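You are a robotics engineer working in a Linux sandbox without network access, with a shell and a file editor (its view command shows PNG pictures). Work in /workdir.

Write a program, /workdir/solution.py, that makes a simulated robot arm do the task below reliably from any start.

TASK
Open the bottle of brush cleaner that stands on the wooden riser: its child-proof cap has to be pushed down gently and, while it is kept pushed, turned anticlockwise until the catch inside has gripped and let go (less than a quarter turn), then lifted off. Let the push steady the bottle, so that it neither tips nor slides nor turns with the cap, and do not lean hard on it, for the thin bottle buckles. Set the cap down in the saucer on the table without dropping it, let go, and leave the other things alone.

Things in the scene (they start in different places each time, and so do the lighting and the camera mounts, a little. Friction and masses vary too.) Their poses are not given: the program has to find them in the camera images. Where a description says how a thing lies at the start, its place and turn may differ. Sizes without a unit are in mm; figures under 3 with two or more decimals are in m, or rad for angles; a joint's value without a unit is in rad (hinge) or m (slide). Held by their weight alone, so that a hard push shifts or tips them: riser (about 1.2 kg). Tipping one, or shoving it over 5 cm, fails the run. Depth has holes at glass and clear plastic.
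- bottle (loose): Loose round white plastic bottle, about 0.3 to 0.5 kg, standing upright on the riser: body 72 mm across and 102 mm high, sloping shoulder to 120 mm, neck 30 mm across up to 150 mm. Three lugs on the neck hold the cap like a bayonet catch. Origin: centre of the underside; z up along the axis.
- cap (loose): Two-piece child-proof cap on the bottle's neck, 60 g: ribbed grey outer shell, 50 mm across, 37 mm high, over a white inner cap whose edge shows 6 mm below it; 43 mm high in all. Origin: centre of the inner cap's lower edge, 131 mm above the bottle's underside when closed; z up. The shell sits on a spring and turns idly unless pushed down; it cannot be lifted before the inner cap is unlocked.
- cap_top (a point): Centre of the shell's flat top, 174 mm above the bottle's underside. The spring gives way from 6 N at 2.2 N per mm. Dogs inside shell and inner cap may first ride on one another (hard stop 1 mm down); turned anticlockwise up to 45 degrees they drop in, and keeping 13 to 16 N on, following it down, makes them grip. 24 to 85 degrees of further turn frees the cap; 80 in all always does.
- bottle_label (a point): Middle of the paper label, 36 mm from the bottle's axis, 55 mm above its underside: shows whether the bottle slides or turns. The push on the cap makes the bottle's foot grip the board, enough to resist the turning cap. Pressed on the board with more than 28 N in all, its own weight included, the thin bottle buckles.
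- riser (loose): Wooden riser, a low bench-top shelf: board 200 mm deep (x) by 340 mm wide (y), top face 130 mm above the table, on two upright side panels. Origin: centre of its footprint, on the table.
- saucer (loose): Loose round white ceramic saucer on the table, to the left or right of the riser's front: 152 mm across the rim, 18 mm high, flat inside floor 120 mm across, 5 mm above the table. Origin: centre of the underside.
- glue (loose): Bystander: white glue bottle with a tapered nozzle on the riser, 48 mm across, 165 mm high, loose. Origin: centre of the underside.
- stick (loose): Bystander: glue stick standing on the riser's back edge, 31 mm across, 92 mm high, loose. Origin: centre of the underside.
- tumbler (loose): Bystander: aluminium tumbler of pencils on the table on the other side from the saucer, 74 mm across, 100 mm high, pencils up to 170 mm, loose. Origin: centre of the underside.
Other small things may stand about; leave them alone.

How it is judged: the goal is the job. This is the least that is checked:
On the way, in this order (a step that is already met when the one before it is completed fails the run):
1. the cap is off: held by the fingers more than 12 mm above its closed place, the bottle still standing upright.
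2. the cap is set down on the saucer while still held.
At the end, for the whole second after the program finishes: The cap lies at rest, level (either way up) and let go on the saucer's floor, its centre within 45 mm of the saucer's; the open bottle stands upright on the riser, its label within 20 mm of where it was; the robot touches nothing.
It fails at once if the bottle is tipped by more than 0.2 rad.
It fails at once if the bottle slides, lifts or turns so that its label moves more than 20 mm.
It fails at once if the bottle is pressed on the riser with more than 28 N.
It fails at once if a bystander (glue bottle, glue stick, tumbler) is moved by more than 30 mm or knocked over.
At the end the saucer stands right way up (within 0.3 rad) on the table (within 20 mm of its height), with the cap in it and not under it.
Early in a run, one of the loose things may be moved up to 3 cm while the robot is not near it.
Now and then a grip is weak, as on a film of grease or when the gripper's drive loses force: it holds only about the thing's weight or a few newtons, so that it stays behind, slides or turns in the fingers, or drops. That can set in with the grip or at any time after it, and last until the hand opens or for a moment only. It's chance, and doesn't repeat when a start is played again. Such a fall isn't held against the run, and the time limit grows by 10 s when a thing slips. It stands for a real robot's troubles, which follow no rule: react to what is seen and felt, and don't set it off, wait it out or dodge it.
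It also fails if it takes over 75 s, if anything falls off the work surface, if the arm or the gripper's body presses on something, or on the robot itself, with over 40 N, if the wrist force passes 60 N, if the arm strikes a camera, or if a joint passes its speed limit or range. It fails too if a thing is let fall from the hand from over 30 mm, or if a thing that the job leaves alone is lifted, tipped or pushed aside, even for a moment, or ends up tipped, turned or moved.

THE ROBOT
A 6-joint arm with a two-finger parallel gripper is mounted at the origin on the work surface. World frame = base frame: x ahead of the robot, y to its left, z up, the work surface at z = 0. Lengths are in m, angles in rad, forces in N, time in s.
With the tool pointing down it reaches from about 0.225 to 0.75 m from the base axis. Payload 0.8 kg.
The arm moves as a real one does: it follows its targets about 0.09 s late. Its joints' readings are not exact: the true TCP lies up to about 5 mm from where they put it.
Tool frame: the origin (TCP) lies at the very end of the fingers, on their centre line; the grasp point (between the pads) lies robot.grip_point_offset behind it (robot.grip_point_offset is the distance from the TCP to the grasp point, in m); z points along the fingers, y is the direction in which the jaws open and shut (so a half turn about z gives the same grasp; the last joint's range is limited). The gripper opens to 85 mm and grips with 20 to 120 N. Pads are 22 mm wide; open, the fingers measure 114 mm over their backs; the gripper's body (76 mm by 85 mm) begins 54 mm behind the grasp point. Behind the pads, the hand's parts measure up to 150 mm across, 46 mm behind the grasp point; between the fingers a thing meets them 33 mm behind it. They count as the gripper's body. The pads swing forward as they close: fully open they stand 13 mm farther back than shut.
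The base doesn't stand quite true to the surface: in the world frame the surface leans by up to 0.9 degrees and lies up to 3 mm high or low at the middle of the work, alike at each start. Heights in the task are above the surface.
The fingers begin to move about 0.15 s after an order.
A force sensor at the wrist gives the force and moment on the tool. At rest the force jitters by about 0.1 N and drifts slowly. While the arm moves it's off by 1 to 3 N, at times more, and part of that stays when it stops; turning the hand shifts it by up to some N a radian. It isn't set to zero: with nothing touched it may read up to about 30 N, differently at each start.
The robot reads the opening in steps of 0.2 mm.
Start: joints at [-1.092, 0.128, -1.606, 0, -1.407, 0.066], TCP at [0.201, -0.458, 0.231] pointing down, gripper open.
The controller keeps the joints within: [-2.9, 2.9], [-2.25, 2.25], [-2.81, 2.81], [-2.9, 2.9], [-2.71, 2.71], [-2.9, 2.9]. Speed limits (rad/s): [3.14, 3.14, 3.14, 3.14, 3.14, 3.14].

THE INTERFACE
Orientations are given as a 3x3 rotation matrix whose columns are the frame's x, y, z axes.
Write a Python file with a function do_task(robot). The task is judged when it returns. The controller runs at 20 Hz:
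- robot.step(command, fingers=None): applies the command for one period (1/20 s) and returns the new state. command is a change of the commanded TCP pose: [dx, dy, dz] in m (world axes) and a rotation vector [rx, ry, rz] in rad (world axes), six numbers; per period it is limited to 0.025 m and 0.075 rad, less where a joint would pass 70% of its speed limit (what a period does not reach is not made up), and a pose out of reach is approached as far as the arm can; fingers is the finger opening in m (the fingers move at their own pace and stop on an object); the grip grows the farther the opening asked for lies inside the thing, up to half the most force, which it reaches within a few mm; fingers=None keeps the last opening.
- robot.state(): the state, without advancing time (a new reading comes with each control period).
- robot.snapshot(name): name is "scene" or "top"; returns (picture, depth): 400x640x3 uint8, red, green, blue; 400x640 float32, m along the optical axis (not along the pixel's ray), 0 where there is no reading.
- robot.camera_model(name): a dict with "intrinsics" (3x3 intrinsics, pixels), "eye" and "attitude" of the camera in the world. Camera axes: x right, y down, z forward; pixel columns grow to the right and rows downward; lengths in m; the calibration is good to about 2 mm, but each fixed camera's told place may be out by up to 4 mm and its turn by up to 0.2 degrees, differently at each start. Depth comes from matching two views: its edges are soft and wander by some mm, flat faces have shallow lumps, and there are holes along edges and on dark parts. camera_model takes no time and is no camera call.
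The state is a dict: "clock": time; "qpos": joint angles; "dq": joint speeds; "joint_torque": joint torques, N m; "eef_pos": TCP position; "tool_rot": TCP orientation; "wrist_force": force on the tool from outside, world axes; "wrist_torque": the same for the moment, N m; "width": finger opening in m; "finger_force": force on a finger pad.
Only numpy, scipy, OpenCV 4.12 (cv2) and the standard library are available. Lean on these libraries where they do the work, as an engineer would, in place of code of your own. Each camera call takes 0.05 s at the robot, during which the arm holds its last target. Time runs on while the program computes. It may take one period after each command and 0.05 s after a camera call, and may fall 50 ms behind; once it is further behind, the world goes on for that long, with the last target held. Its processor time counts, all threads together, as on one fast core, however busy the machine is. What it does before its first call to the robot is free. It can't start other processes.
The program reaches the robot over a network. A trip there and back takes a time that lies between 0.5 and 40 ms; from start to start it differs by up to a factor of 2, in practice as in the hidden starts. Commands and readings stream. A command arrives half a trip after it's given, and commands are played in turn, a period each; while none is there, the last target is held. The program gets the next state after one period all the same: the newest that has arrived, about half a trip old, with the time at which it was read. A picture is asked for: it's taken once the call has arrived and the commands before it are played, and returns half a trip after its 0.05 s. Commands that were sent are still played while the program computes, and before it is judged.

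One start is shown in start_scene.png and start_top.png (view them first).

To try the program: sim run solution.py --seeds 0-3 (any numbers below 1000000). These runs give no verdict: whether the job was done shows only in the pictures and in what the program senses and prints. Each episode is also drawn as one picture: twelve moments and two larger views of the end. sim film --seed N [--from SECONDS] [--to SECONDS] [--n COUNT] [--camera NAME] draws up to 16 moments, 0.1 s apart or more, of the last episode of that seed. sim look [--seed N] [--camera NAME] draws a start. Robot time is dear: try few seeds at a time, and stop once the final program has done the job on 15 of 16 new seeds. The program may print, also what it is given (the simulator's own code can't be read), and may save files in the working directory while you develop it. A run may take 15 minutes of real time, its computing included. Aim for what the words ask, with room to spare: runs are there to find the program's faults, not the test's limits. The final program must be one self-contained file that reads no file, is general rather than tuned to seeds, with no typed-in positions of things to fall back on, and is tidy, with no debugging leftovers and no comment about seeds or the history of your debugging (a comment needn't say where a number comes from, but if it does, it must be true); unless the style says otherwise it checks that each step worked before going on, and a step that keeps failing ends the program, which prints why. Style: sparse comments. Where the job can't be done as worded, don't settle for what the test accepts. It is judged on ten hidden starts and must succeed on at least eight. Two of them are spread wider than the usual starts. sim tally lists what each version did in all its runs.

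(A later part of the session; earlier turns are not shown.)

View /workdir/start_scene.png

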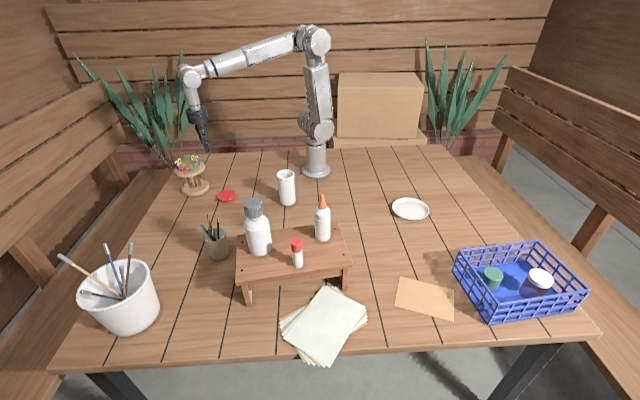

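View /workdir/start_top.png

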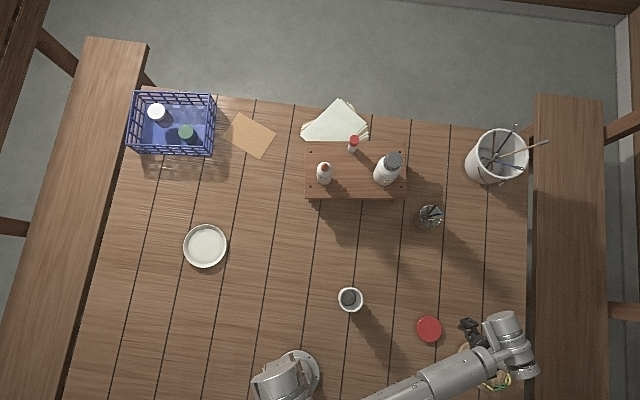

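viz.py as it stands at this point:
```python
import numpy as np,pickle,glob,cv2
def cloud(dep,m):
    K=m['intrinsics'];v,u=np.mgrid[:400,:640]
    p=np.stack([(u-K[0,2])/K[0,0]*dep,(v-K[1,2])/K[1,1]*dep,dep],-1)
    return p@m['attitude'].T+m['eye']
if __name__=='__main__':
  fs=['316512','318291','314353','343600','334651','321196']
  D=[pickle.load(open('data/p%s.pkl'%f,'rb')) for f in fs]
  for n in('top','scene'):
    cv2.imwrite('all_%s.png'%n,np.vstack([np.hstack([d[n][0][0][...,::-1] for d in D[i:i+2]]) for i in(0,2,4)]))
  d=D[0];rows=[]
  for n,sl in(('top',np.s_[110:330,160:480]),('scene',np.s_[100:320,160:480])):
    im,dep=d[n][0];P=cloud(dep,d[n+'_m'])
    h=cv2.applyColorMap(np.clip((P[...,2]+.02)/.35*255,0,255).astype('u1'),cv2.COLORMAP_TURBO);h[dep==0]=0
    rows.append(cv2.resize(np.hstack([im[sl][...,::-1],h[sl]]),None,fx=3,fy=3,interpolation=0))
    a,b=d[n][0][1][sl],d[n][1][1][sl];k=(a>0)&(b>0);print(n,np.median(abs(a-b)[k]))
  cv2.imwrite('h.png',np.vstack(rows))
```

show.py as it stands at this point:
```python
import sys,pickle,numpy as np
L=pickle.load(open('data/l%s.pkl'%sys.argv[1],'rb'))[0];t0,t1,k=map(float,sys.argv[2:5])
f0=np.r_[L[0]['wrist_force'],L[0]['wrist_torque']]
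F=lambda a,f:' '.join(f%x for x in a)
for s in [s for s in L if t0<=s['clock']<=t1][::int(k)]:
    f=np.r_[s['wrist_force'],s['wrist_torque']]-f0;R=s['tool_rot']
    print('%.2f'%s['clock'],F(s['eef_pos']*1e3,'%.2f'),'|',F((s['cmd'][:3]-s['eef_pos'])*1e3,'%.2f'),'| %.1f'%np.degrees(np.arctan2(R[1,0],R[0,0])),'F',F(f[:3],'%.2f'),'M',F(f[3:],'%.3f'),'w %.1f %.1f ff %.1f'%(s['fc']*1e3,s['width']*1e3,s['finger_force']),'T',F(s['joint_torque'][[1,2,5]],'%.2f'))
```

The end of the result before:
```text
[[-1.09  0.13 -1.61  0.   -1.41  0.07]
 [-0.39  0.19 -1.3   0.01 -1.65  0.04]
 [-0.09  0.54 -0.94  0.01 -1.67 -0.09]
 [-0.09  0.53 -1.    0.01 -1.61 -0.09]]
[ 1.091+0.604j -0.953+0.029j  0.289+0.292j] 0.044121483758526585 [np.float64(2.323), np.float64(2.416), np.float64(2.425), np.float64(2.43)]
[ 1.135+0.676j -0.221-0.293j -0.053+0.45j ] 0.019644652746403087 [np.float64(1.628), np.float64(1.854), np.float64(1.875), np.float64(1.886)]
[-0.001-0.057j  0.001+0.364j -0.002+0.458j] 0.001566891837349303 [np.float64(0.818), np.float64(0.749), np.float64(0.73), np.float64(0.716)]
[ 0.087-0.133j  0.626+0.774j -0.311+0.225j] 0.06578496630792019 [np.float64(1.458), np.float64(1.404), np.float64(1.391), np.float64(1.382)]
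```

```bash
cd /workdir; cat > solution.py <<'E'
"""Open the child-proof bottle on the riser and lay its cap in the saucer."""
import cv2
import numpy as np
from scipy import ndimage
from scipy.optimize import least_squares
from scipy.spatial.transform import Rotation

RISER_H = 0.130
BODY_R = 0.036
CAP_R, CAP_H, CAP_TOP = 0.025, 0.043, RISER_H + 0.174
SAUCER_R, SAUCER_H, SAUCER_FLOOR = 0.076, 0.018, 0.005

DT = 0.05
OPEN, SHUT = 0.085, 0.034
GRIP_DEPTH = 0.030  # TCP below the cap's top
TRAVEL_Z, TRAVEL_REACH = 0.35, 0.66
PUSH = 14.5
FULL_TURN = np.radians(81)
RETRY_TURN = np.radians(55)  # cannot carry a still locked cap past its free range

CELL = 0.003
GRID = np.array([0.0, -0.75]) + np.dstack(np.indices((310, 500))) * CELL
# Boxes round fingers, knuckles and body: centre along the tool's z, half sizes.
HAND = [(-0.025, (0.012, 0.057, 0.025)), (-0.08, (0.02, 0.075, 0.035)), (-0.2, (0.04, 0.043, 0.128))]


class Failure(Exception):
    pass


def about_z(angle):
    return Rotation.from_rotvec([0, 0, angle])


def bearing(p):
    return np.arctan2(p[1], p[0])


def ease(seconds):
    n = int(seconds * np.pi / 2 / DT) + 3
    return (1 - np.cos(np.pi * np.arange(1, n + 1) / n)) / 2


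class View:
    """One camera's averaged picture as world points with heights above the table."""

    def __init__(self, robot, name, plane=None):
        shots = [robot.snapshot(name) for _ in range(2)]
        model = robot.camera_model(name)
        self.K, self.eye, self.R = (np.asarray(model[k]) for k in ("intrinsics", "eye", "attitude"))
        self.rgb = np.mean([s[0] for s in shots], 0, dtype=np.float32)
        depths = np.array([s[1] for s in shots])
        self.depth = depths.sum(0) / np.maximum((depths > 0).sum(0), 1)
        v, u = np.indices(self.depth.shape)
        rays = np.dstack([u, v, np.ones_like(u)]) @ (self.R @ np.linalg.inv(self.K)).T
        self.xyz = self.eye + rays * self.depth[..., None]
        self.xy = self.xyz[..., :2]
        self.valid = (self.depth > 0) & (self.xy[..., 0] > 0) & (self.distance((0, 0)) < 0.92)
        self.plane = self.fit_table() if plane is None else plane
        self.height = self.xyz[..., 2] - self.xy @ self.plane[:2] - self.plane[2]
        hsv = cv2.cvtColor(self.rgb, cv2.COLOR_RGB2HSV)
        self.saturation, self.value = hsv[..., 1], hsv[..., 2]

    def fit_table(self):
        p = self.xyz[self.valid & (abs(self.xyz[..., 2]) < 0.03)][::12]
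        A = np.c_[p[:, :2], np.ones(len(p))]
        return least_squares(lambda c: A @ c - p[:, 2], np.zeros(3), loss="cauchy", f_scale=0.003).x

    def distance(self, xy):
        return np.hypot(self.xy[..., 0] - xy[0], self.xy[..., 1] - xy[1])

    def sample(self, image, xy, height):
        """Values of image where points at a height above the table appear."""
        p = np.dstack([xy, xy @ self.plane[:2] + self.plane[2] + height])
        q = ((p - self.eye) @ self.R @ self.K.T).astype(np.float32)
        return cv2.remap(image.astype(np.float32), q[..., 0] / q[..., 2], q[..., 1] / q[..., 2], cv2.INTER_LINEAR)


def blobs(mask, least):
    _, labels, stats, _ = cv2.connectedComponentsWithStats(mask.astype(np.uint8))
    order = np.argsort(-stats[1:, cv2.CC_STAT_AREA]) + 1
    return [labels == i for i in order if stats[i, cv2.CC_STAT_AREA] >= least]


def find_riser(view):
    level = ndimage.binary_opening(view.valid & (abs(view.height - RISER_H) < 0.01), iterations=2)
    for blob in blobs(level, 800):
        return np.array(cv2.minAreaRect(view.xy[blob].astype(np.float32))[0])
    raise Failure("the riser is not in view")


def find_closed_cap(view, near, reach):
    level = view.valid & (abs(view.height - CAP_TOP) < 0.009) & (view.saturation < 0.4)
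    for blob in blobs(level & (view.distance(near) < reach), 70):
        centre, radius = cv2.minEnclosingCircle(view.xy[blob].astype(np.float32))
        if 0.017 < radius < 0.038:
            return np.array(centre)
    return None


def fit_bottle(view, centre):
    """Axis of the bottle, from the wall of its body."""
    band = view.valid & (abs(view.height - RISER_H - 0.06) < 0.035)
    for reach in (0.08, 0.046):
        walls = blobs(band & (view.distance(centre) < reach), 50)
        if not walls:
            raise Failure("the bottle is not standing where it was seen")
        p = view.xy[walls[0]]
        away = np.median(p, 0) - view.eye[:2]
        start = np.median(p, 0) + 0.03 * away / np.linalg.norm(away)
        centre = least_squares(lambda c: np.linalg.norm(p - c, axis=1) - BODY_R, start,
                               loss="cauchy", f_scale=0.002).x
    return centre


def bottle_rise(before, after, axis):
    """How far the bottle's foot has risen between two views; None if it is hidden."""
    angles = bearing(before.eye[:2] - axis) + np.linspace(-0.9, 0.9, 19)
    mm = np.arange(-10, 36)
    xy = np.broadcast_to(axis + BODY_R * np.c_[np.cos(angles), np.sin(angles)], (len(mm), len(angles), 2))
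    height = RISER_H + mm[:, None] / 1000
    clear = (before.sample(before.distance(axis), xy, height)[mm > 8] < BODY_R + 0.01).all(0)
    if clear.sum() < 4:
        return None
    a, b = (view.sample(view.rgb, xy, height)[:, clear] for view in (before, after))
    shifts = np.arange(-3, 16)
    cost = [((a[3:28] - b[3 + s:28 + s]) ** 2).sum((0, 2)) for s in shifts]
    return np.median(shifts[np.argmin(cost, 0)]) / 1000


def ring(inner, outer):
    n = int(0.1 / CELL)
    r = np.hypot(*np.mgrid[-n:n + 1, -n:n + 1]) * CELL
    kernel = ((r >= inner) & (r < outer)).astype(np.float32)
    return kernel / kernel.sum()


def find_saucer(view, near=None):
    """Centre of the best pale disc with a raised rim, or None."""
    low = view.valid & (abs(view.height - 0.008) < 0.025)
    pale = view.sample(low & (view.saturation < 0.2) & (view.value > 60), GRID, SAUCER_H)
    height = view.sample(np.where(low, view.height, 0), GRID, SAUCER_H)
    disc = cv2.filter2D(pale, -1, ring(0.03, SAUCER_R) - ring(SAUCER_R + 0.003, SAUCER_R + 0.018))
    rim = cv2.filter2D(height, -1, ring(0.066, SAUCER_R) - (ring(0.04, 0.058) + ring(0.084, 0.096)) / 2)
    score = disc + np.clip(rim / 0.008, -1, 1)
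    if near is not None:
        score[np.linalg.norm(GRID - near, axis=2) > 0.06] = 0
    best = np.unravel_index(score.argmax(), score.shape)
    return GRID[best] if score[best] > 1.2 else None


def find_loose_cap(before, after):
    """Centre (x, y, height) and axis of a grey, cap-sized thing that has newly appeared, or None."""
    fresh = [b.valid & ((a.depth - b.depth > 0.012) | (a.depth == 0)) & (b.height > 0.015) & (b.height < 0.21)
             & (b.saturation < 0.3) for a, b in zip(before, after)]
    fits = []
    for view, mask in zip(after, fresh):
        for blob in blobs(ndimage.binary_opening(mask, iterations=2), 50)[:4]:
            middle, top = np.median(view.xy[blob], 0), np.percentile(view.height[blob], 90)
            near = [m & (v.distance(middle) < 0.05) & (v.height > top - 0.032) for v, m in zip(after, fresh)]
            points = np.vstack([np.c_[v.xy[m], v.height[m]] for v, m in zip(after, near)])
            around = view.valid & (abs(view.distance(middle) - 0.055) < 0.015) & (abs(top - view.height - 0.05) < 0.025)
            if len(points) > 50 and around.sum() > 150:
                fits.append(fit_cap(points, np.r_[middle, top - CAP_H / 2]))
        good = [fit for fit in fits if fit[0] < 0.003]
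        print("DBG fits", fits)
        if good:
            return min(good, key=lambda fit: fit[0])[1:]
    return None


def fit_cap(points, start):
    """Misfit, centre and axis of the standing or lying cylinder that suits the points best."""
    def gaps(centre, axis):
        along = (points - centre) @ axis
        across = np.linalg.norm(points - centre - np.outer(along, axis), axis=1)
        return np.maximum(across - CAP_R, abs(along) - CAP_H / 2)

    fits = []
    for axis in [np.array([0, 0, 1.0])] + [about_z(a).apply([1, 0, 0]) for a in np.arange(18) * np.pi / 18]:
        fit = least_squares(gaps, start, args=(axis,), loss="soft_l1", f_scale=0.002, max_nfev=12)
        fits.append((abs(fit.fun).mean(), fit.x, axis))
    print("DBG", np.round([f[0] * 1000 for f in fits], 2))
    return min(fits, key=lambda fit: fit[0])


def clearance(points, pos, rot):
    """Gap between the open hand and the points, ignoring a few stray ones."""
    if len(points) < 5:
        return np.inf
    local = rot.inv().apply(points - pos)
    gaps = [(abs(local - [0, 0, z]) - half).max(1) for z, half in HAND]
    return np.partition(np.min(gaps, 0), 4)[4]


class Arm:
    """Keeps the commanded pose and moves it smoothly."""

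    def __init__(self, robot):
        self.robot = robot
        self.state = robot.state()
        self.adopt_pose()

    def adopt_pose(self):
        self.pos = np.array(self.state["eef_pos"])
        self.rot = Rotation.from_matrix(self.state["tool_rot"])

    def step(self, pos=None, rot=None, fingers=None):
        """One period; returns the wrist's force and moment."""
        pos = self.pos if pos is None else pos
        rot = self.rot if rot is None else rot
        self.state = self.robot.step(np.r_[pos - self.pos, (rot * self.rot.inv()).as_rotvec()], fingers)
        self.pos, self.rot = pos, rot
        return np.r_[self.state["wrist_force"], self.state["wrist_torque"]]

    def wait(self, periods, fingers=None):
        return np.mean([self.step(fingers=fingers) for _ in range(periods)], 0)

    def wrench_at_rest(self):
        self.wait(5)
        return self.wait(4)

    def move(self, pos=None, rot=None, speed=0.2):
        p0, r0 = self.pos, self.rot
        shift = np.zeros(3) if pos is None else pos - p0
        turn = np.zeros(3) if rot is None else (rot * r0.inv()).as_rotvec()
        for s in ease(max(np.linalg.norm(shift) / speed, np.linalg.norm(turn) / 1.35)):
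            self.step(p0 + s * shift, Rotation.from_rotvec(s * turn) * r0)

    def arrive(self):
        """Waits for the arm and makes up what the controller's limits have cut off."""
        pos, rot = self.pos, self.rot
        for _ in range(3):
            self.wait(5)
            twist = (rot.inv() * Rotation.from_matrix(self.state["tool_rot"])).magnitude()
            if np.linalg.norm(self.state["eef_pos"] - pos) < 0.004 and twist < 0.02:
                return
            print("DBG arrive", self.state["eef_pos"] - pos, twist)
            self.wait(5)
            self.adopt_pose()
            self.move(pos, rot, speed=0.08)
        raise Failure(f"the arm cannot reach {pos.round(3)}")

    def travel(self, xy, rot):
        """Rises and swings round the base to above xy, clear of everything on the table."""
        r0, r1 = (min(np.hypot(*p[:2]), TRAVEL_REACH) for p in (self.pos, xy))
        a0, a1 = bearing(self.pos), bearing(xy)
        self.move(about_z(a0).apply([r0, 0, TRAVEL_Z]), speed=0.3)
        hand = about_z(-a0) * self.rot
        turn = (about_z(-a1) * rot * hand.inv()).as_rotvec()
        length = np.hypot(r1 - r0, (a1 - a0) * max(r0, r1))
        spin = max(np.linalg.norm(turn + [0, 0, a1 - a0]), 0.7 * np.linalg.norm(turn), abs(a1 - a0))
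        for s in ease(max(length / 0.38, spin / 1.3)):
            swing = about_z(a0 + s * (a1 - a0))
            self.step(swing.apply([r0 + s * (r1 - r0), 0, TRAVEL_Z]), swing * Rotation.from_rotvec(s * turn) * hand)

    def lower(self, pos, speed, limit):
        """Moves down to pos; stops and returns True if something pushes back."""
        zero = self.wrench_at_rest()[2]
        periods = int(np.linalg.norm(pos - self.pos) / speed / DT) + 2
        force = 0.0
        for p in [*np.linspace(self.pos, pos, periods), pos, pos, pos]:
            force += 0.6 * (self.step(p)[2] - zero - force)
            if force > limit:
                self.step(np.r_[p[:2], self.state["eef_pos"][2] - 0.001])
                if self.wrench_at_rest()[2] - zero > limit / 3:
                    return True
                return self.lower(pos, speed / 2, limit + 0.5) if speed > 0.005 else True
        return False

    def grip(self):
        for width in np.r_[0.075, 0.068, 0.062, np.arange(0.058, 0.044, -0.001)]:
            self.step(fingers=width)
        self.wait(7, SHUT)
        return self.firm()

    def release(self):
        for width in self.state["width"] + np.arange(-0.003, 0.006, 0.0015):
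            self.step(fingers=min(width, OPEN))
        self.wait(9, OPEN)

    def holding(self):
        return SHUT + 0.003 < self.state["width"] < 0.06

    def firm(self):
        return self.holding() and self.state["finger_force"] > 25


class Job:
    def __init__(self, robot):
        self.robot = robot
        self.first = {name: View(robot, name) for name in ("top", "scene")}
        top, scene = self.views = list(self.first.values())
        self.plane = (top.plane + scene.plane) / 2
        self.level = Rotation.from_rotvec([self.plane[1], -self.plane[0], 0])
        self.up = self.level.apply([0, 0, 1])
        riser = find_riser(top)
        caps = [c for c in (find_closed_cap(view, riser, 0.2) for view in self.views) if c is not None]
        if not caps:
            raise Failure("no capped bottle is in view on the riser")
        self.bottle = fit_bottle(scene, caps[0])
        self.saucer = None
        if not self.update_saucer():
            raise Failure("the saucer is not in view")
        self.standing = scene
        self.bias_per_rad = np.zeros(6)
        self.arm = Arm(robot)
        self.home = self.seat = self.arm.pos

    def look(self, name):
        return View(self.robot, name, self.first[name].plane)

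    def survey(self):
        self.views = [self.look(name) for name in self.first]
        return self.update_saucer()

    def update_saucer(self):
        for view in self.views:
            centre = find_saucer(view, self.saucer)
            if centre is not None:
                print("DBG saucer", centre)
                self.saucer = centre
                return True
        return False

    def point(self, xy, height):
        return np.r_[xy, xy @ self.plane[:2] + self.plane[2] + height]

    def down(self, yaw):
        return self.level * Rotation.from_euler("xz", [np.pi, yaw])

    def roomiest(self, pos, rots):
        """The first of the orientations that leaves the hand ample room at pos, else the best."""
        points = np.vstack([v.xyz[v.valid & (v.xyz[..., 2] > pos[2] - 0.005) & (v.height < CAP_TOP)
                                  & (abs(v.distance(pos) - 0.195) < 0.15)] for v in self.views])
        gaps = [min(clearance(points, pos, rot), 0.04) for rot in rots]
        print("DBG gaps", np.round(gaps, 3))
        return next(rot for rot, gap in zip(rots, gaps) if gap > max(gaps) - 0.004)

    def straddle_cap(self):
        arm = self.arm
        arm.travel(self.bottle, self.down(0))
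        for _ in range(3):
            self.standing = self.look("scene")
            print("DBG bottle", self.bottle, fit_bottle(self.standing, self.bottle))
            self.bottle = fit_bottle(self.standing, self.bottle)
            top = self.point(self.bottle, RISER_H + 0.06) + (CAP_TOP - RISER_H - 0.06) * self.up
            arm.move(top + 0.005 * self.up)
            arm.arrive()
            if not arm.lower(top - GRIP_DEPTH * self.up, 0.04, 5.0):
                return
            arm.move(top + 0.02 * self.up)
        raise Failure("the open fingers keep meeting something on the way down to the cap")

    def centre_jaws(self):
        """Closes until a pad just touches the cap, then centres on it; returns the untouched wrench."""
        arm = self.arm
        zero = arm.wrench_at_rest()
        jaw = arm.rot.apply([0, 1, 0])
        for width in np.r_[np.arange(0.083, 0.071, -0.002), np.arange(0.071, 0.042, -0.0007)]:
            last = arm.state["width"]
            side = np.cross(self.up, (arm.step(fingers=width) - zero)[3:]) @ jaw
            if abs(side) > 0.04 or arm.state["finger_force"] > 2:
                offset = np.sign(side) * max((last + arm.state["width"]) / 4 - CAP_R + 0.0002, 0)
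                print("DBG touch", arm.state["clock"], round(side, 3), round(offset, 4))
                arm.wait(6, OPEN)
                arm.move(arm.pos + offset * jaw, speed=0.05)
                return zero
        raise Failure("the fingers find no cap on the bottle")

    def centre_on_cap(self):
        ahead = self.centre_jaws()
        self.arm.move(rot=self.down(-np.pi / 2))
        self.bias_per_rad = (ahead - self.centre_jaws()) / (np.pi / 2)
        self.seat = self.arm.pos

    def push_and_turn(self, yaw, angle, zero):
        """Turns only while the push is on; returns the angle made and whether the grip lasted."""
        arm = self.arm
        start = arm.state["eef_pos"][2]
        turned = rate = push = twist = 0.0
        dwell = 0
        for _ in range(220):
            turned = min(turned + rate * DT, angle)
            feed = np.clip((PUSH - push) * 6e-5, -0.0005, 0.0003)
            wrench = arm.step(arm.pos - feed * self.up, self.down(yaw + turned)) - zero - turned * self.bias_per_rad
            push += 0.6 * (wrench[2] - push)
            twist += 0.4 * (-wrench[5] - twist)
            rate += 0.4 * (0.42 * np.clip((push - PUSH + 3) / 1.5, 0, 1) - rate)
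            if start - arm.state["eef_pos"][2] > 0.009 or not arm.firm():
                print("DBG slip", arm.state["clock"], np.degrees(turned), push, arm.state["finger_force"])
                break
            dwell += turned == angle
            if dwell > 4 or twist > 0.2:
                print("DBG turned", arm.state["clock"], np.degrees(turned), push, twist, start - arm.state["eef_pos"][2])
                return turned, True
        return turned, False

    def lift_cap(self, zero):
        """Lifts in short stages; puts the cap back if the bottle follows or the grip gives way."""
        arm = self.arm
        for height in (0.006, 0.013, 0.022, 0.034):
            arm.move(self.seat + height * self.up, speed=0.03)
            pull = zero[2] - arm.wrench_at_rest()[2] if height < 0.01 else zero[2] - arm.wait(3)[2]
            view = self.look("scene")
            rise = bottle_rise(self.standing, view, self.bottle)
            print("DBG lift", arm.state["clock"], height, round(pull, 2), rise, arm.state["width"], arm.state["finger_force"])
            if (pull > 2.5 if rise is None else rise > 0.0025) or not arm.firm():
                arm.lower(self.seat, 0.02, 4.0) if arm.holding() else None
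                return False
        return True

    def open_bottle(self):
        arm = self.arm
        yaw, total, tested = -np.pi / 2, 0.0, False
        for _ in range(6):
            zero = arm.wrench_at_rest()
            held = arm.grip()
            if held and (tested or total < np.radians(20)):
                turned, held = self.push_and_turn(yaw, max(FULL_TURN - total, RETRY_TURN), zero)
                yaw, total, tested = yaw + turned, total + turned, False
                zero += turned * self.bias_per_rad
            if held:
                if self.lift_cap(zero):
                    return
                tested = arm.firm()
            print("The cap is still locked." if tested else "The grip gave way.", "Gripping again.")
            arm.release()
            yaw = -np.pi / 2
            arm.move(self.seat, self.down(yaw), speed=0.05)
        raise Failure("the cap does not come off")

    def set_down(self, lying=False):
        """Carries the cap to the saucer and lets go there; False if it is lost on the way."""
        arm = self.arm
        seen = self.survey()
        rest = SAUCER_FLOOR + CAP_H - GRIP_DEPTH
        heading = bearing(self.saucer)
        if lying:
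            # Leaning the hand brings a cap picked up on its side well past its balance point.
            side = np.sign(np.sin(bearing(arm.rot.apply([1, 0, 0])) - bearing(arm.pos))) or 1
            carry = self.down(heading + side * np.pi / 2)
            rest += 0.012
            rot = self.roomiest(self.point(self.saucer, rest + 0.03),
                                [carry * Rotation.from_rotvec([0, lean, 0]) for lean in (1.1, -1.1)])
        else:
            carry = rot = self.roomiest(self.point(self.saucer, rest + 0.015),
                                        [self.down(heading + a) for a in (0, 0.4, -0.4, 0.8, -0.8, 1.2, -1.2, 1.5)])
        arm.travel(self.saucer, carry)
        if not seen:
            self.survey()
        if lying and arm.holding():
            arm.move(self.point(self.saucer, 0.15), rot, speed=0.15)
        elif arm.holding() and np.hypot(*self.saucer) > TRAVEL_REACH:
            arm.move(self.point(self.saucer, 0.24))
        if arm.holding():
            arm.move(self.point(self.saucer, rest + 0.025), speed=0.3)
            arm.arrive()
        if not arm.holding():
            return False
        touched = arm.lower(self.point(self.saucer, rest - 0.012), 0.015, 2.5)
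        print("DBG down", arm.state["clock"], touched, arm.state["eef_pos"] - self.point(self.saucer, rest))
        held = arm.holding()
        arm.release()
        arm.move(arm.pos - arm.rot.apply([0, 0, 0.04]))
        arm.move(np.r_[arm.pos[:2], 0.2], carry, speed=0.15 if lying else 0.3)
        return held

    def locate_cap(self):
        """Moves the arm out of the cameras' way and finds the loose cap."""
        arm = self.arm
        arm.step(fingers=OPEN)
        side = np.sign(self.saucer[1] * self.home[1])
        for mirror in (side, -side):
            park = self.home[:2] * [1, mirror]
            arm.travel(park, self.down(bearing(park)))
            arm.arrive()
            self.survey()
            found = find_loose_cap(self.first.values(), self.views)
            print("DBG cap", arm.state["clock"], found)
            if found is not None:
                return found
        raise Failure("the cap is nowhere to be seen")

    def pick_up(self, centre, axis):
        arm = self.arm
        heading = bearing(centre)
        pos = self.point(centre[:2], centre[2] + CAP_H / 2 - GRIP_DEPTH)
        if not 0.225 < np.hypot(*centre[:2]) < 0.78:
            raise Failure("the cap has rolled out of reach")
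        if axis[2] < 0.5:
            turns = [(bearing(axis) - heading + np.pi / 2) % np.pi - np.pi / 2]
            pos[2] -= 0.006
        else:
            turns = (0, 0.4, -0.4, 0.8, -0.8, 1.2, -1.2, 1.5)
        arm.travel(pos, self.roomiest(pos, [self.down(heading + a) for a in turns]))
        arm.move(np.r_[pos[:2], max(pos[2] + 0.04, 0.2 if np.hypot(*pos[:2]) > 0.71 else 0.32)])
        arm.move(pos + 0.04 * self.up, speed=0.3)
        arm.arrive()
        arm.lower(pos, 0.04, 5.0)
        if not arm.grip():
            arm.release()
        arm.move(np.r_[pos[:2], max(pos[2] + 0.04, 0.2)], speed=0.25)
        return arm.holding()

    def run(self):
        self.straddle_cap()
        self.centre_on_cap()
        self.open_bottle()
        placed = self.set_down()
        for retries_left in (3, 2, 1, 0):
            centre, axis = self.locate_cap()
            lying = axis[2] < 0.5
            if placed and not lying and np.linalg.norm(centre[:2] - self.saucer) < 0.035:
                return
            if retries_left:
                print("The cap is not properly in the saucer. Picking it up again.")
                placed = self.pick_up(centre, axis) and self.set_down(lying)
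        raise Failure("the cap cannot be set down in the saucer")


def do_task(robot):
    try:
        Job(robot).run()
        print("The bottle is open and its cap lies in the saucer.")
    except Failure as failure:
        print(f"Stopped: {failure}.")
E
cat solution.py log.py > t.py; sim run t.py --seeds 1-4
```

```text
seed 1: ran (40.42 s, 0.28 s of it while the program computed)
  peaks (forces smoothed over 0.04 s; joint_speed as a share of its limit): {'wrist_N': 15.34, 'joint_speed': 0.39}
  printed:
    DBG saucer [ 0.513 -0.459]
    DBG bottle [ 0.66663335 -0.00556621] [ 0.66647284 -0.00550884]
    DBG touch 9.1417 -0.235 -0.0031
    DBG touch 13.7417 0.112 0.0031
    DBG turned 21.0417 81.0 14.46447934943199 0.03604050077519274 0.004503067431149033
    DBG lift 22.3917 0.006 0.59 0.0 0.048462000000000005 61.78069457877427
    DBG lift 23.225 0.013 0.67 0.0 0.048462000000000005 61.779296826571226
    DBG lift 24.1583 0.022 0.7 0.0 0.048462000000000005 61.78675322793424
    DBG lift 25.2417 0.034 0.44 0.0 0.048462000000000005 61.78827092517167
    DBG saucer [ 0.537 -0.468]
    DBG gaps [0.04 0.04 0.04 0.04 0.04 0.04 0.04 0.04]
    DBG down 33.6417 True [ 0.00056596 -0.0007657   0.00089779]
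    DBG saucer [ 0.537 -0.468]
    DBG [2.88 3.42 3.41 3.34 3.26 3.14 3.05 3.02 3.08 3.2  3.26 3.29 3.25 3.17
     3.18 3.16 3.23 3.36 3.39]
    DBG fits [(np.float64(0.0028760103717635735), array([ 0.53720647, -0.46708253,  0.02516429]), array([0., 0., 1.]))]
    DBG cap 38.5917 (array([ 0.53720647, -0.46708253,  0.02516429]), array([0., 0., 1.]))
    The bottle is open and its cap lies in the saucer.
    /workdir/data/l318291.pkl
seed 2: ran (39.78 s, 0.36 s of it while the program computed)
  peaks (forces smoothed over 0.04 s; joint_speed as a share of its limit): {'wrist_N': 14.55, 'joint_speed': 0.39}
  printed:
    DBG saucer [0.486 0.387]
    DBG bottle [ 0.62445365 -0.02458613] [ 0.62464581 -0.02491557]
    DBG touch 9.2333 -0.136 -0.0005
    DBG touch 14.0333 -0.12 -0.0012
    DBG turned 21.1833 81.0 14.899610496845373 0.022067744891472323 0.004398475969042748
    DBG lift 22.5333 0.006 0.3 0.0 0.048216 61.74782810965553
    DBG lift 23.35 0.013 0.17 0.0 0.048216 61.74418959533796
    DBG lift 24.275 0.022 0.16 0.0 0.048216 61.750364711042494
    DBG lift 25.3417 0.034 0.52 0.0 0.048216 61.75350733101368
    DBG saucer [0.501 0.396]
    DBG gaps [0.04 0.04 0.04 0.04 0.04 0.04 0.04 0.04]
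    DBG down 33.1667 True [ 7.10001134e-04  9.81481030e-05 -1.54501255e-03]
    DBG saucer [0.501 0.396]
    DBG [2.16 2.65 2.74 2.77 2.76 2.78 2.69 2.66 2.65 2.7  2.72 2.72 2.8  2.8
     2.67 2.58 2.47 2.49 2.56]
    DBG fits [(np.float64(0.0021624144826048876), array([0.50174384, 0.39456984, 0.02626997]), array([0., 0., 1.]))]
    DBG cap 38.0167 (array([0.50174384, 0.39456984, 0.02626997]), array([0., 0., 1.]))
    The bottle is open and its cap lies in the saucer.
    /workdir/data/l314353.pkl
seed 3: ran (40.36 s, 0.3 s of it while the program computed)
  peaks (forces smoothed over 0.04 s; joint_speed as a share of its limit): {'wrist_N': 14.83, 'joint_speed': 0.39}
  printed:
    DBG saucer [ 0.543 -0.411]
    DBG bottle [ 0.60983012 -0.01965441] [ 0.60966241 -0.02005696]
    DBG touch 9.275 0.232 0.0002
    DBG touch 13.925 -0.291 -0.0023
    DBG turned 21.125 81.0 14.646205326557824 0.03323668398280188 0.004531008001000036
    DBG lift 22.475 0.006 0.68 0.0 0.048462000000000005 61.766291477042614
    DBG lift 23.3083 0.013 0.4 0.0 0.048462000000000005 61.761022903483536
    DBG lift 24.2417 0.022 0.56 0.0 0.048462000000000005 61.76806109622703
    DBG lift 25.3333 0.034 0.64 0.0 0.048462000000000005 61.76953734249764
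    DBG saucer [ 0.564 -0.42 ]
    DBG gaps [0.04 0.04 0.04 0.04 0.04 0.04 0.04 0.04]
    DBG down 33.4833 True [ 0.00047132 -0.00058824 -0.00092441]
    DBG saucer [ 0.564 -0.423]
    DBG [2.74 2.89 2.97 3.08 3.18 3.2  3.18 3.15 3.08 3.04 2.93 2.88 3.   3.04
     3.03 3.03 3.   2.96 2.88]
    DBG fits [(np.float64(0.0027412109394175307), array([ 0.56250909, -0.42305355,  0.02443617]), array([0., 0., 1.]))]
    DBG cap 38.5833 (array([ 0.56250909, -0.42305355,  0.02443617]), array([0., 0., 1.]))
    The bottle is open and its cap lies in the saucer.
    /workdir/data/l343600.pkl
seed 4: ran (39.88 s, 0.34 s of it while the program computed)
  peaks (forces smoothed over 0.04 s; joint_speed as a share of its limit): {'wrist_N': 14.64, 'joint_speed': 0.39}
  printed:
    DBG saucer [0.606 0.294]
    DBG bottle [ 0.62898297 -0.15790995] [ 0.62770893 -0.15785632]
    DBG touch 8.7167 0.15 0.0012
    DBG touch 13.3167 -0.152 -0.0026
    DBG turned 20.4167 81.0 14.43758577571968 0.03487764738187749 0.004289850051627131
    DBG lift 21.7167 0.006 0.66 0.0 0.048216 61.75602090661414
    DBG lift 22.525 0.013 0.78 0.0 0.048216 61.751440879306756
    DBG lift 23.4333 0.022 0.68 0.0 0.048216 61.75590738421306
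    DBG lift 24.5 0.034 0.7 0.0 0.048216 61.75865127006546
    DBG saucer [0.627 0.285]
    DBG gaps [0.04 0.04 0.04 0.04 0.04 0.04 0.04 0.04]
    DBG down 32.5917 True [ 0.0005122  -0.00018988 -0.00024153]
    DBG saucer [0.627 0.285]
    DBG [2.33 2.7  2.7  2.78 2.86 2.92 2.9  2.85 2.85 2.89 2.87 2.87 2.84 2.88
     2.89 2.92 2.86 2.81 2.75]
    DBG fits [(np.float64(0.00232747395642502), array([0.62449388, 0.28381117, 0.02514794]), array([0., 0., 1.]))]
    DBG cap 38.1417 (array([0.62449388, 0.28381117, 0.02514794]), array([0., 0., 1.]))
    The bottle is open and its cap lies in the saucer.
    /workdir/data/l334651.pkl
seed 1 drawn, picture: /workdir/pics/film_11_1.png
seed 2 drawn, picture: /workdir/pics/film_11_2.png
seed 3 drawn, picture: /workdir/pics/film_11_3.png
seed 4 drawn, picture: /workdir/pics/film_11_4.png
4 run
```

View /workdir/pics/film_11_1.png

```bash
cd /workdir; cat > crop2.py <<'E'
import pickle,numpy as np,cv2
from viz import cloud
def crop(f,idx,p,r=26):
    L,S,M=pickle.load(open('data/l%s.pkl'%f,'rb'));o=[]
    for i in idx:
        n,t,(im,d)=S[i];m=M[n];P=cloud(d,m);h=cv2.applyColorMap(np.clip((P[...,2]-p[2]+.035)/.08*255,0,255).astype('u1'),cv2.COLORMAP_TURBO);h[d==0]=0
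        q=m['intrinsics']@m['attitude'].T@(np.array(p)-m['eye']);u,v=(q[:2]/q[2]).astype(int);sl=np.s_[v-r:v+r,u-r:u+r]
        o+= [im[sl][...,::-1],h[sl]]
    return cv2.resize(np.hstack(o),None,fx=5,fy=5,interpolation=0)
if __name__=='__main__':
  cv2.imwrite('h.png',np.vstack([crop(f,[0,-3,-1],p+[.025]) for f,p in(('318291',[.537,-.468]),('314353',[.501,.396]),('343600',[.564,-.42]),('334651',[.627,.285]))]))
E
python3 crop2.py; python3 show.py 318291 14.5 22.5 3
```

View /workdir/h.png

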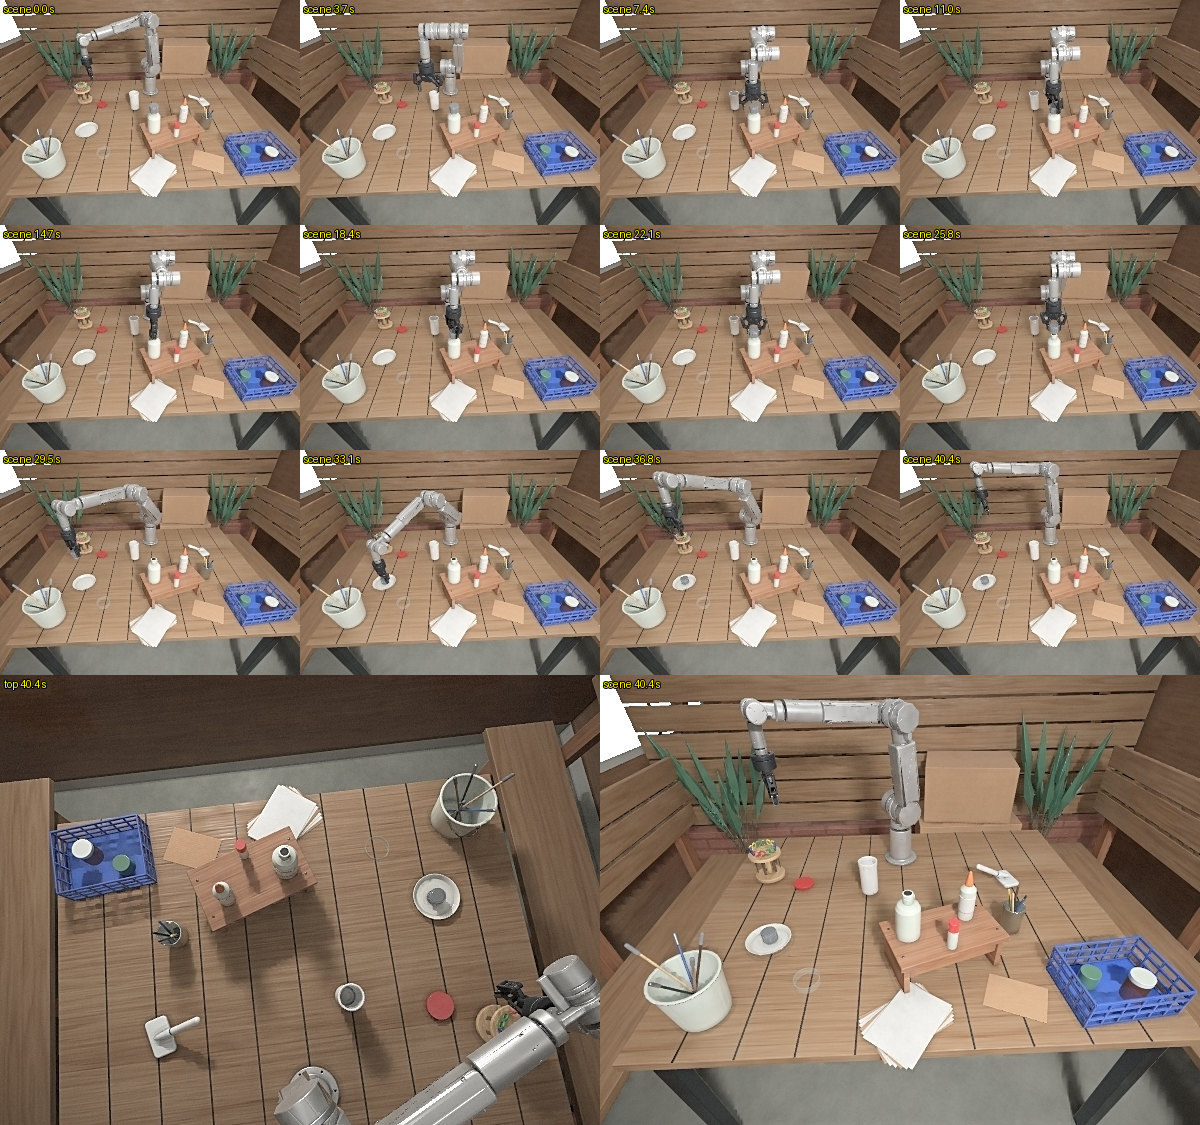

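```text
14.54 663.62 -3.64 266.77 | -0.10 0.33 -0.43 | -90.0 F -0.57 0.01 0.29 M -0.002 -0.043 0.068 w 85.0 85.1 ff 0.0 T -27.36 11.91 0.07
14.69 663.66 -3.61 266.79 | -0.14 0.30 -0.45 | -90.0 F -0.61 -0.32 -0.05 M -0.003 -0.045 0.072 w 85.0 85.1 ff 0.0 T -27.55 11.76 0.06
14.84 663.68 -3.61 266.79 | -0.16 0.30 -0.45 | -90.0 F -0.60 -0.15 0.36 M -0.004 -0.047 0.071 w 62.0 85.1 ff 0.0 T -27.78 11.60 0.09
14.99 663.70 -3.62 266.79 | -0.18 0.31 -0.45 | -90.0 F -0.59 0.13 0.13 M 0.001 -0.047 0.070 w 56.0 71.6 ff 0.0 T -27.97 11.47 0.07
15.14 663.65 -3.60 266.70 | -0.13 0.29 -0.36 | -90.0 F -0.54 -0.15 0.15 M -0.005 -0.047 0.068 w 53.0 56.6 ff 0.0 T -28.20 11.60 0.08
15.29 663.64 -3.60 266.70 | -0.12 0.29 -0.36 | -90.0 F -0.55 -0.22 0.21 M -0.006 -0.042 0.069 w 50.0 53.6 ff 0.0 T -28.07 11.59 0.07
15.44 663.69 -3.62 266.82 | -0.17 0.31 -0.48 | -90.0 F 0.58 -0.36 1.12 M -0.010 -0.309 0.074 w 47.0 50.7 ff 0.7 T -27.99 11.55 0.07
15.59 664.06 -3.62 267.19 | -0.54 0.31 -0.85 | -90.0 F 0.29 -0.34 2.68 M -0.018 -0.254 0.075 w 44.0 48.7 ff 61.8 T -26.67 11.50 0.05
15.74 664.05 -3.63 267.22 | -0.53 0.32 -0.88 | -90.0 F 0.52 -0.19 1.78 M -0.024 -0.282 0.067 w 34.0 48.5 ff 61.4 T -26.69 11.41 0.07
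15.89 664.06 -3.62 267.25 | -0.54 0.31 -0.91 | -90.0 F 0.46 -0.28 1.54 M -0.024 -0.282 0.069 w 34.0 48.5 ff 61.4 T -26.69 11.38 0.07
16.04 664.05 -3.62 267.22 | -0.53 0.31 -1.48 | -90.0 F 0.42 -0.24 1.54 M -0.023 -0.279 0.069 w 34.0 48.5 ff 61.4 T -26.77 10.82 0.06
16.19 664.08 -3.61 267.06 | -0.56 0.32 -2.23 | -90.0 F 0.34 -0.34 4.11 M -0.002 -0.218 0.071 w 34.0 48.5 ff 61.5 T -25.23 9.32 0.05
16.34 664.08 -3.62 266.47 | -0.56 0.34 -2.53 | -90.0 F 0.11 -0.15 6.40 M 0.013 -0.180 0.074 w 34.0 48.5 ff 61.7 T -23.82 8.50 0.06
16.49 664.09 -3.62 265.96 | -0.57 0.34 -2.92 | -90.0 F -0.48 0.03 7.68 M 0.024 -0.110 0.071 w 34.0 48.5 ff 61.8 T -23.14 8.13 0.05
16.64 664.12 -3.61 265.61 | -0.61 0.34 -3.47 | -90.0 F -0.34 0.02 9.50 M 0.045 -0.015 0.073 w 34.0 48.5 ff 61.9 T -21.79 7.36 0.06
16.79 664.15 -3.62 265.44 | -0.64 0.36 -4.13 | -90.0 F -1.49 0.23 11.57 M 0.057 0.119 0.072 w 34.0 48.5 ff 62.1 T -20.46 6.69 0.03
16.94 664.18 -3.63 265.29 | -0.67 0.38 -4.52 | -90.0 F -1.84 0.15 13.35 M 0.068 0.215 0.076 w 34.0 48.5 ff 62.3 T -19.36 6.15 0.06
17.09 664.20 -3.62 265.27 | -0.69 0.37 -4.76 | -89.4 F -2.24 0.16 14.36 M 0.079 0.302 0.055 w 34.0 48.5 ff 62.5 T -18.54 5.66 -0.08
17.24 664.19 -3.63 265.52 | -0.68 0.38 -5.08 | -86.9 F -2.25 -0.07 14.55 M 0.071 0.387 0.035 w 34.0 48.5 ff 62.6 T -17.76 5.33 -0.10
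17.39 664.22 -3.63 265.57 | -0.71 0.38 -5.13 | -83.6 F -2.16 -0.74 14.49 M 0.039 0.372 0.019 w 34.0 48.5 ff 62.6 T -17.74 5.27 -0.11
17.54 664.32 -3.66 265.63 | -0.81 0.41 -5.13 | -80.0 F -1.59 0.90 15.49 M 0.026 0.328 0.010 w 34.0 48.5 ff 62.6 T -17.79 5.22 -0.11
17.69 664.34 -3.67 265.61 | -0.83 0.42 -5.00 | -76.4 F -1.42 1.01 15.32 M 0.031 0.348 -0.009 w 34.0 48.5 ff 62.6 T -17.83 5.45 -0.11
17.84 664.33 -3.69 265.62 | -0.82 0.44 -4.93 | -72.8 F -1.74 0.64 15.23 M -0.005 0.417 -0.010 w 34.0 48.5 ff 62.6 T -17.97 5.61 -0.11
17.99 664.32 -3.70 265.61 | -0.80 0.45 -4.82 | -69.2 F -2.01 0.06 14.51 M -0.040 0.482 -0.025 w 34.0 48.5 ff 62.6 T -18.07 5.79 -0.11
18.14 664.27 -3.70 265.52 | -0.76 0.45 -4.76 | -65.6 F -1.62 0.15 13.83 M -0.051 0.465 -0.034 w 34.0 48.5 ff 62.5 T -18.20 5.98 -0.10
18.29 664.17 -3.72 265.02 | -0.66 0.47 -4.44 | -62.0 F 0.33 0.14 9.43 M -0.098 0.101 -0.020 w 34.0 48.5 ff 62.1 T -18.37 7.69 -0.07
18.44 664.16 -3.71 264.55 | -0.65 0.47 -4.72 | -58.8 F 0.22 0.33 11.23 M -0.113 0.131 -0.030 w 34.0 48.5 ff 62.1 T -18.60 6.92 -0.05
18.59 664.16 -3.72 263.94 | -0.65 0.48 -4.73 | -57.7 F -0.35 0.28 11.71 M -0.116 0.198 -0.029 w 34.0 48.5 ff 62.1 T -18.81 6.59 -0.07
18.74 664.18 -3.74 263.47 | -0.67 0.51 -4.74 | -57.4 F -0.69 0.03 13.03 M -0.109 0.270 -0.034 w 34.0 48.5 ff 62.2 T -18.94 6.23 -0.07
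18.89 664.18 -3.71 263.11 | -0.67 0.49 -4.67 | -56.5 F -0.97 -0.02 14.03 M -0.084 0.319 -0.036 w 34.0 48.5 ff 62.3 T -19.08 6.00 -0.08
19.04 664.19 -3.75 262.92 | -0.68 0.53 -4.65 | -54.0 F -1.36 -0.13 13.91 M -0.092 0.356 -0.040 w 34.0 48.5 ff 62.3 T -18.86 5.87 -0.08
19.19 664.18 -3.77 262.90 | -0.67 0.54 -4.79 | -50.6 F -1.22 -0.09 13.96 M -0.106 0.380 -0.054 w 34.0 48.5 ff 62.4 T -18.67 5.80 -0.08
19.34 664.16 -3.77 262.79 | -0.66 0.55 -4.82 | -47.1 F -1.24 0.21 13.95 M -0.150 0.405 -0.068 w 34.0 48.5 ff 62.4 T -18.53 5.77 -0.07
19.49 664.15 -3.80 262.72 | -0.64 0.58 -4.87 | -43.5 F -1.00 0.35 14.74 M -0.148 0.437 -0.097 w 34.0 48.5 ff 62.5 T -18.42 5.71 -0.09
19.64 664.35 -3.77 262.71 | -0.84 0.55 -4.90 | -39.9 F -1.01 0.01 15.16 M -0.095 0.310 -0.118 w 34.0 48.5 ff 62.5 T -18.40 5.50 -0.11
19.79 664.49 -3.76 262.73 | -0.99 0.54 -4.88 | -36.3 F 1.15 0.35 14.36 M -0.090 0.231 -0.131 w 34.0 48.5 ff 62.5 T -18.48 5.46 -0.11
19.94 664.58 -3.76 262.74 | -1.07 0.54 -4.94 | -32.7 F 0.52 1.21 14.10 M -0.089 0.185 -0.136 w 34.0 48.5 ff 62.5 T -18.54 5.40 -0.12
20.09 664.63 -3.75 262.73 | -1.13 0.53 -5.01 | -29.1 F 0.49 1.76 14.04 M -0.091 0.173 -0.148 w 34.0 48.5 ff 62.5 T -18.55 5.28 -0.11
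20.24 664.68 -3.77 262.72 | -1.17 0.55 -5.02 | -25.4 F 1.00 2.03 14.70 M -0.096 0.158 -0.164 w 34.0 48.5 ff 62.5 T -18.35 5.23 -0.11
20.39 664.70 -3.76 262.71 | -1.19 0.54 -5.04 | -21.8 F 1.28 1.21 14.93 M -0.108 0.157 -0.161 w 34.0 48.5 ff 62.5 T -18.41 5.20 -0.10
20.54 664.73 -3.76 262.72 | -1.22 0.54 -5.10 | -18.2 F 1.39 2.23 15.21 M -0.114 0.142 -0.172 w 34.0 48.5 ff 62.5 T -18.36 5.15 -0.11
20.69 664.74 -3.76 262.71 | -1.23 0.54 -5.09 | -14.6 F 1.00 1.75 15.02 M -0.117 0.140 -0.186 w 34.0 48.5 ff 62.5 T -18.26 5.12 -0.11
20.84 664.75 -3.75 262.70 | -1.24 0.53 -5.05 | -11.0 F 1.33 1.84 14.99 M -0.124 0.136 -0.182 w 34.0 48.5 ff 62.5 T -18.33 5.13 -0.10
20.99 664.76 -3.76 262.72 | -1.25 0.54 -5.07 | -9.1 F 1.32 2.26 14.38 M -0.131 0.124 -0.190 w 34.0 48.5 ff 62.5 T -18.32 5.23 -0.11
21.14 664.76 -3.77 262.72 | -1.25 0.55 -4.65 | -9.0 F 1.18 2.10 14.70 M -0.131 0.132 -0.191 w 34.0 48.5 ff 62.5 T -18.31 5.31 -0.10
21.29 664.76 -3.78 262.79 | -1.25 0.53 -2.53 | -9.0 F 1.64 2.26 13.93 M -0.142 0.095 -0.191 w 34.0 48.5 ff 62.5 T -17.93 8.33 -0.09
21.44 664.65 -3.76 264.72 | -1.14 0.47 -1.01 | -9.0 F 2.61 1.54 10.06 M -0.199 -0.157 -0.177 w 34.0 48.5 ff 62.1 T -17.06 9.34 -0.08
21.59 664.10 -3.72 267.04 | -0.58 0.40 0.46 | -9.0 F 2.09 2.28 4.51 M -0.100 -0.069 -0.162 w 34.0 48.5 ff 61.6 T -20.13 11.75 -0.06
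21.74 663.15 -3.44 268.29 | 0.37 0.09 2.33 | -9.0 F 0.98 2.05 0.04 M -0.059 0.057 -0.154 w 34.0 48.5 ff 61.7 T -23.75 14.22 -0.07
21.89 663.24 -3.35 270.49 | 0.29 -0.02 1.73 | -9.0 F 0.87 1.96 -0.39 M -0.051 0.069 -0.161 w 34.0 48.5 ff 61.8 T -24.10 14.08 -0.07
22.04 663.53 -3.33 272.34 | -0.00 -0.04 0.00 | -9.0 F 1.50 2.46 -0.43 M -0.047 0.066 -0.162 w 34.0 48.5 ff 61.8 T -23.79 13.88 -0.06
22.19 663.54 -3.31 272.46 | -0.02 -0.06 -0.12 | -9.0 F 1.43 2.55 -0.41 M -0.045 0.071 -0.161 w 34.0 48.5 ff 61.8 T -23.97 14.39 -0.06
22.34 663.59 -3.38 272.58 | -0.06 0.01 -0.24 | -9.0 F 1.34 2.46 -0.32 M -0.047 0.074 -0.166 w 34.0 48.5 ff 61.8 T -24.16 14.27 -0.06
```

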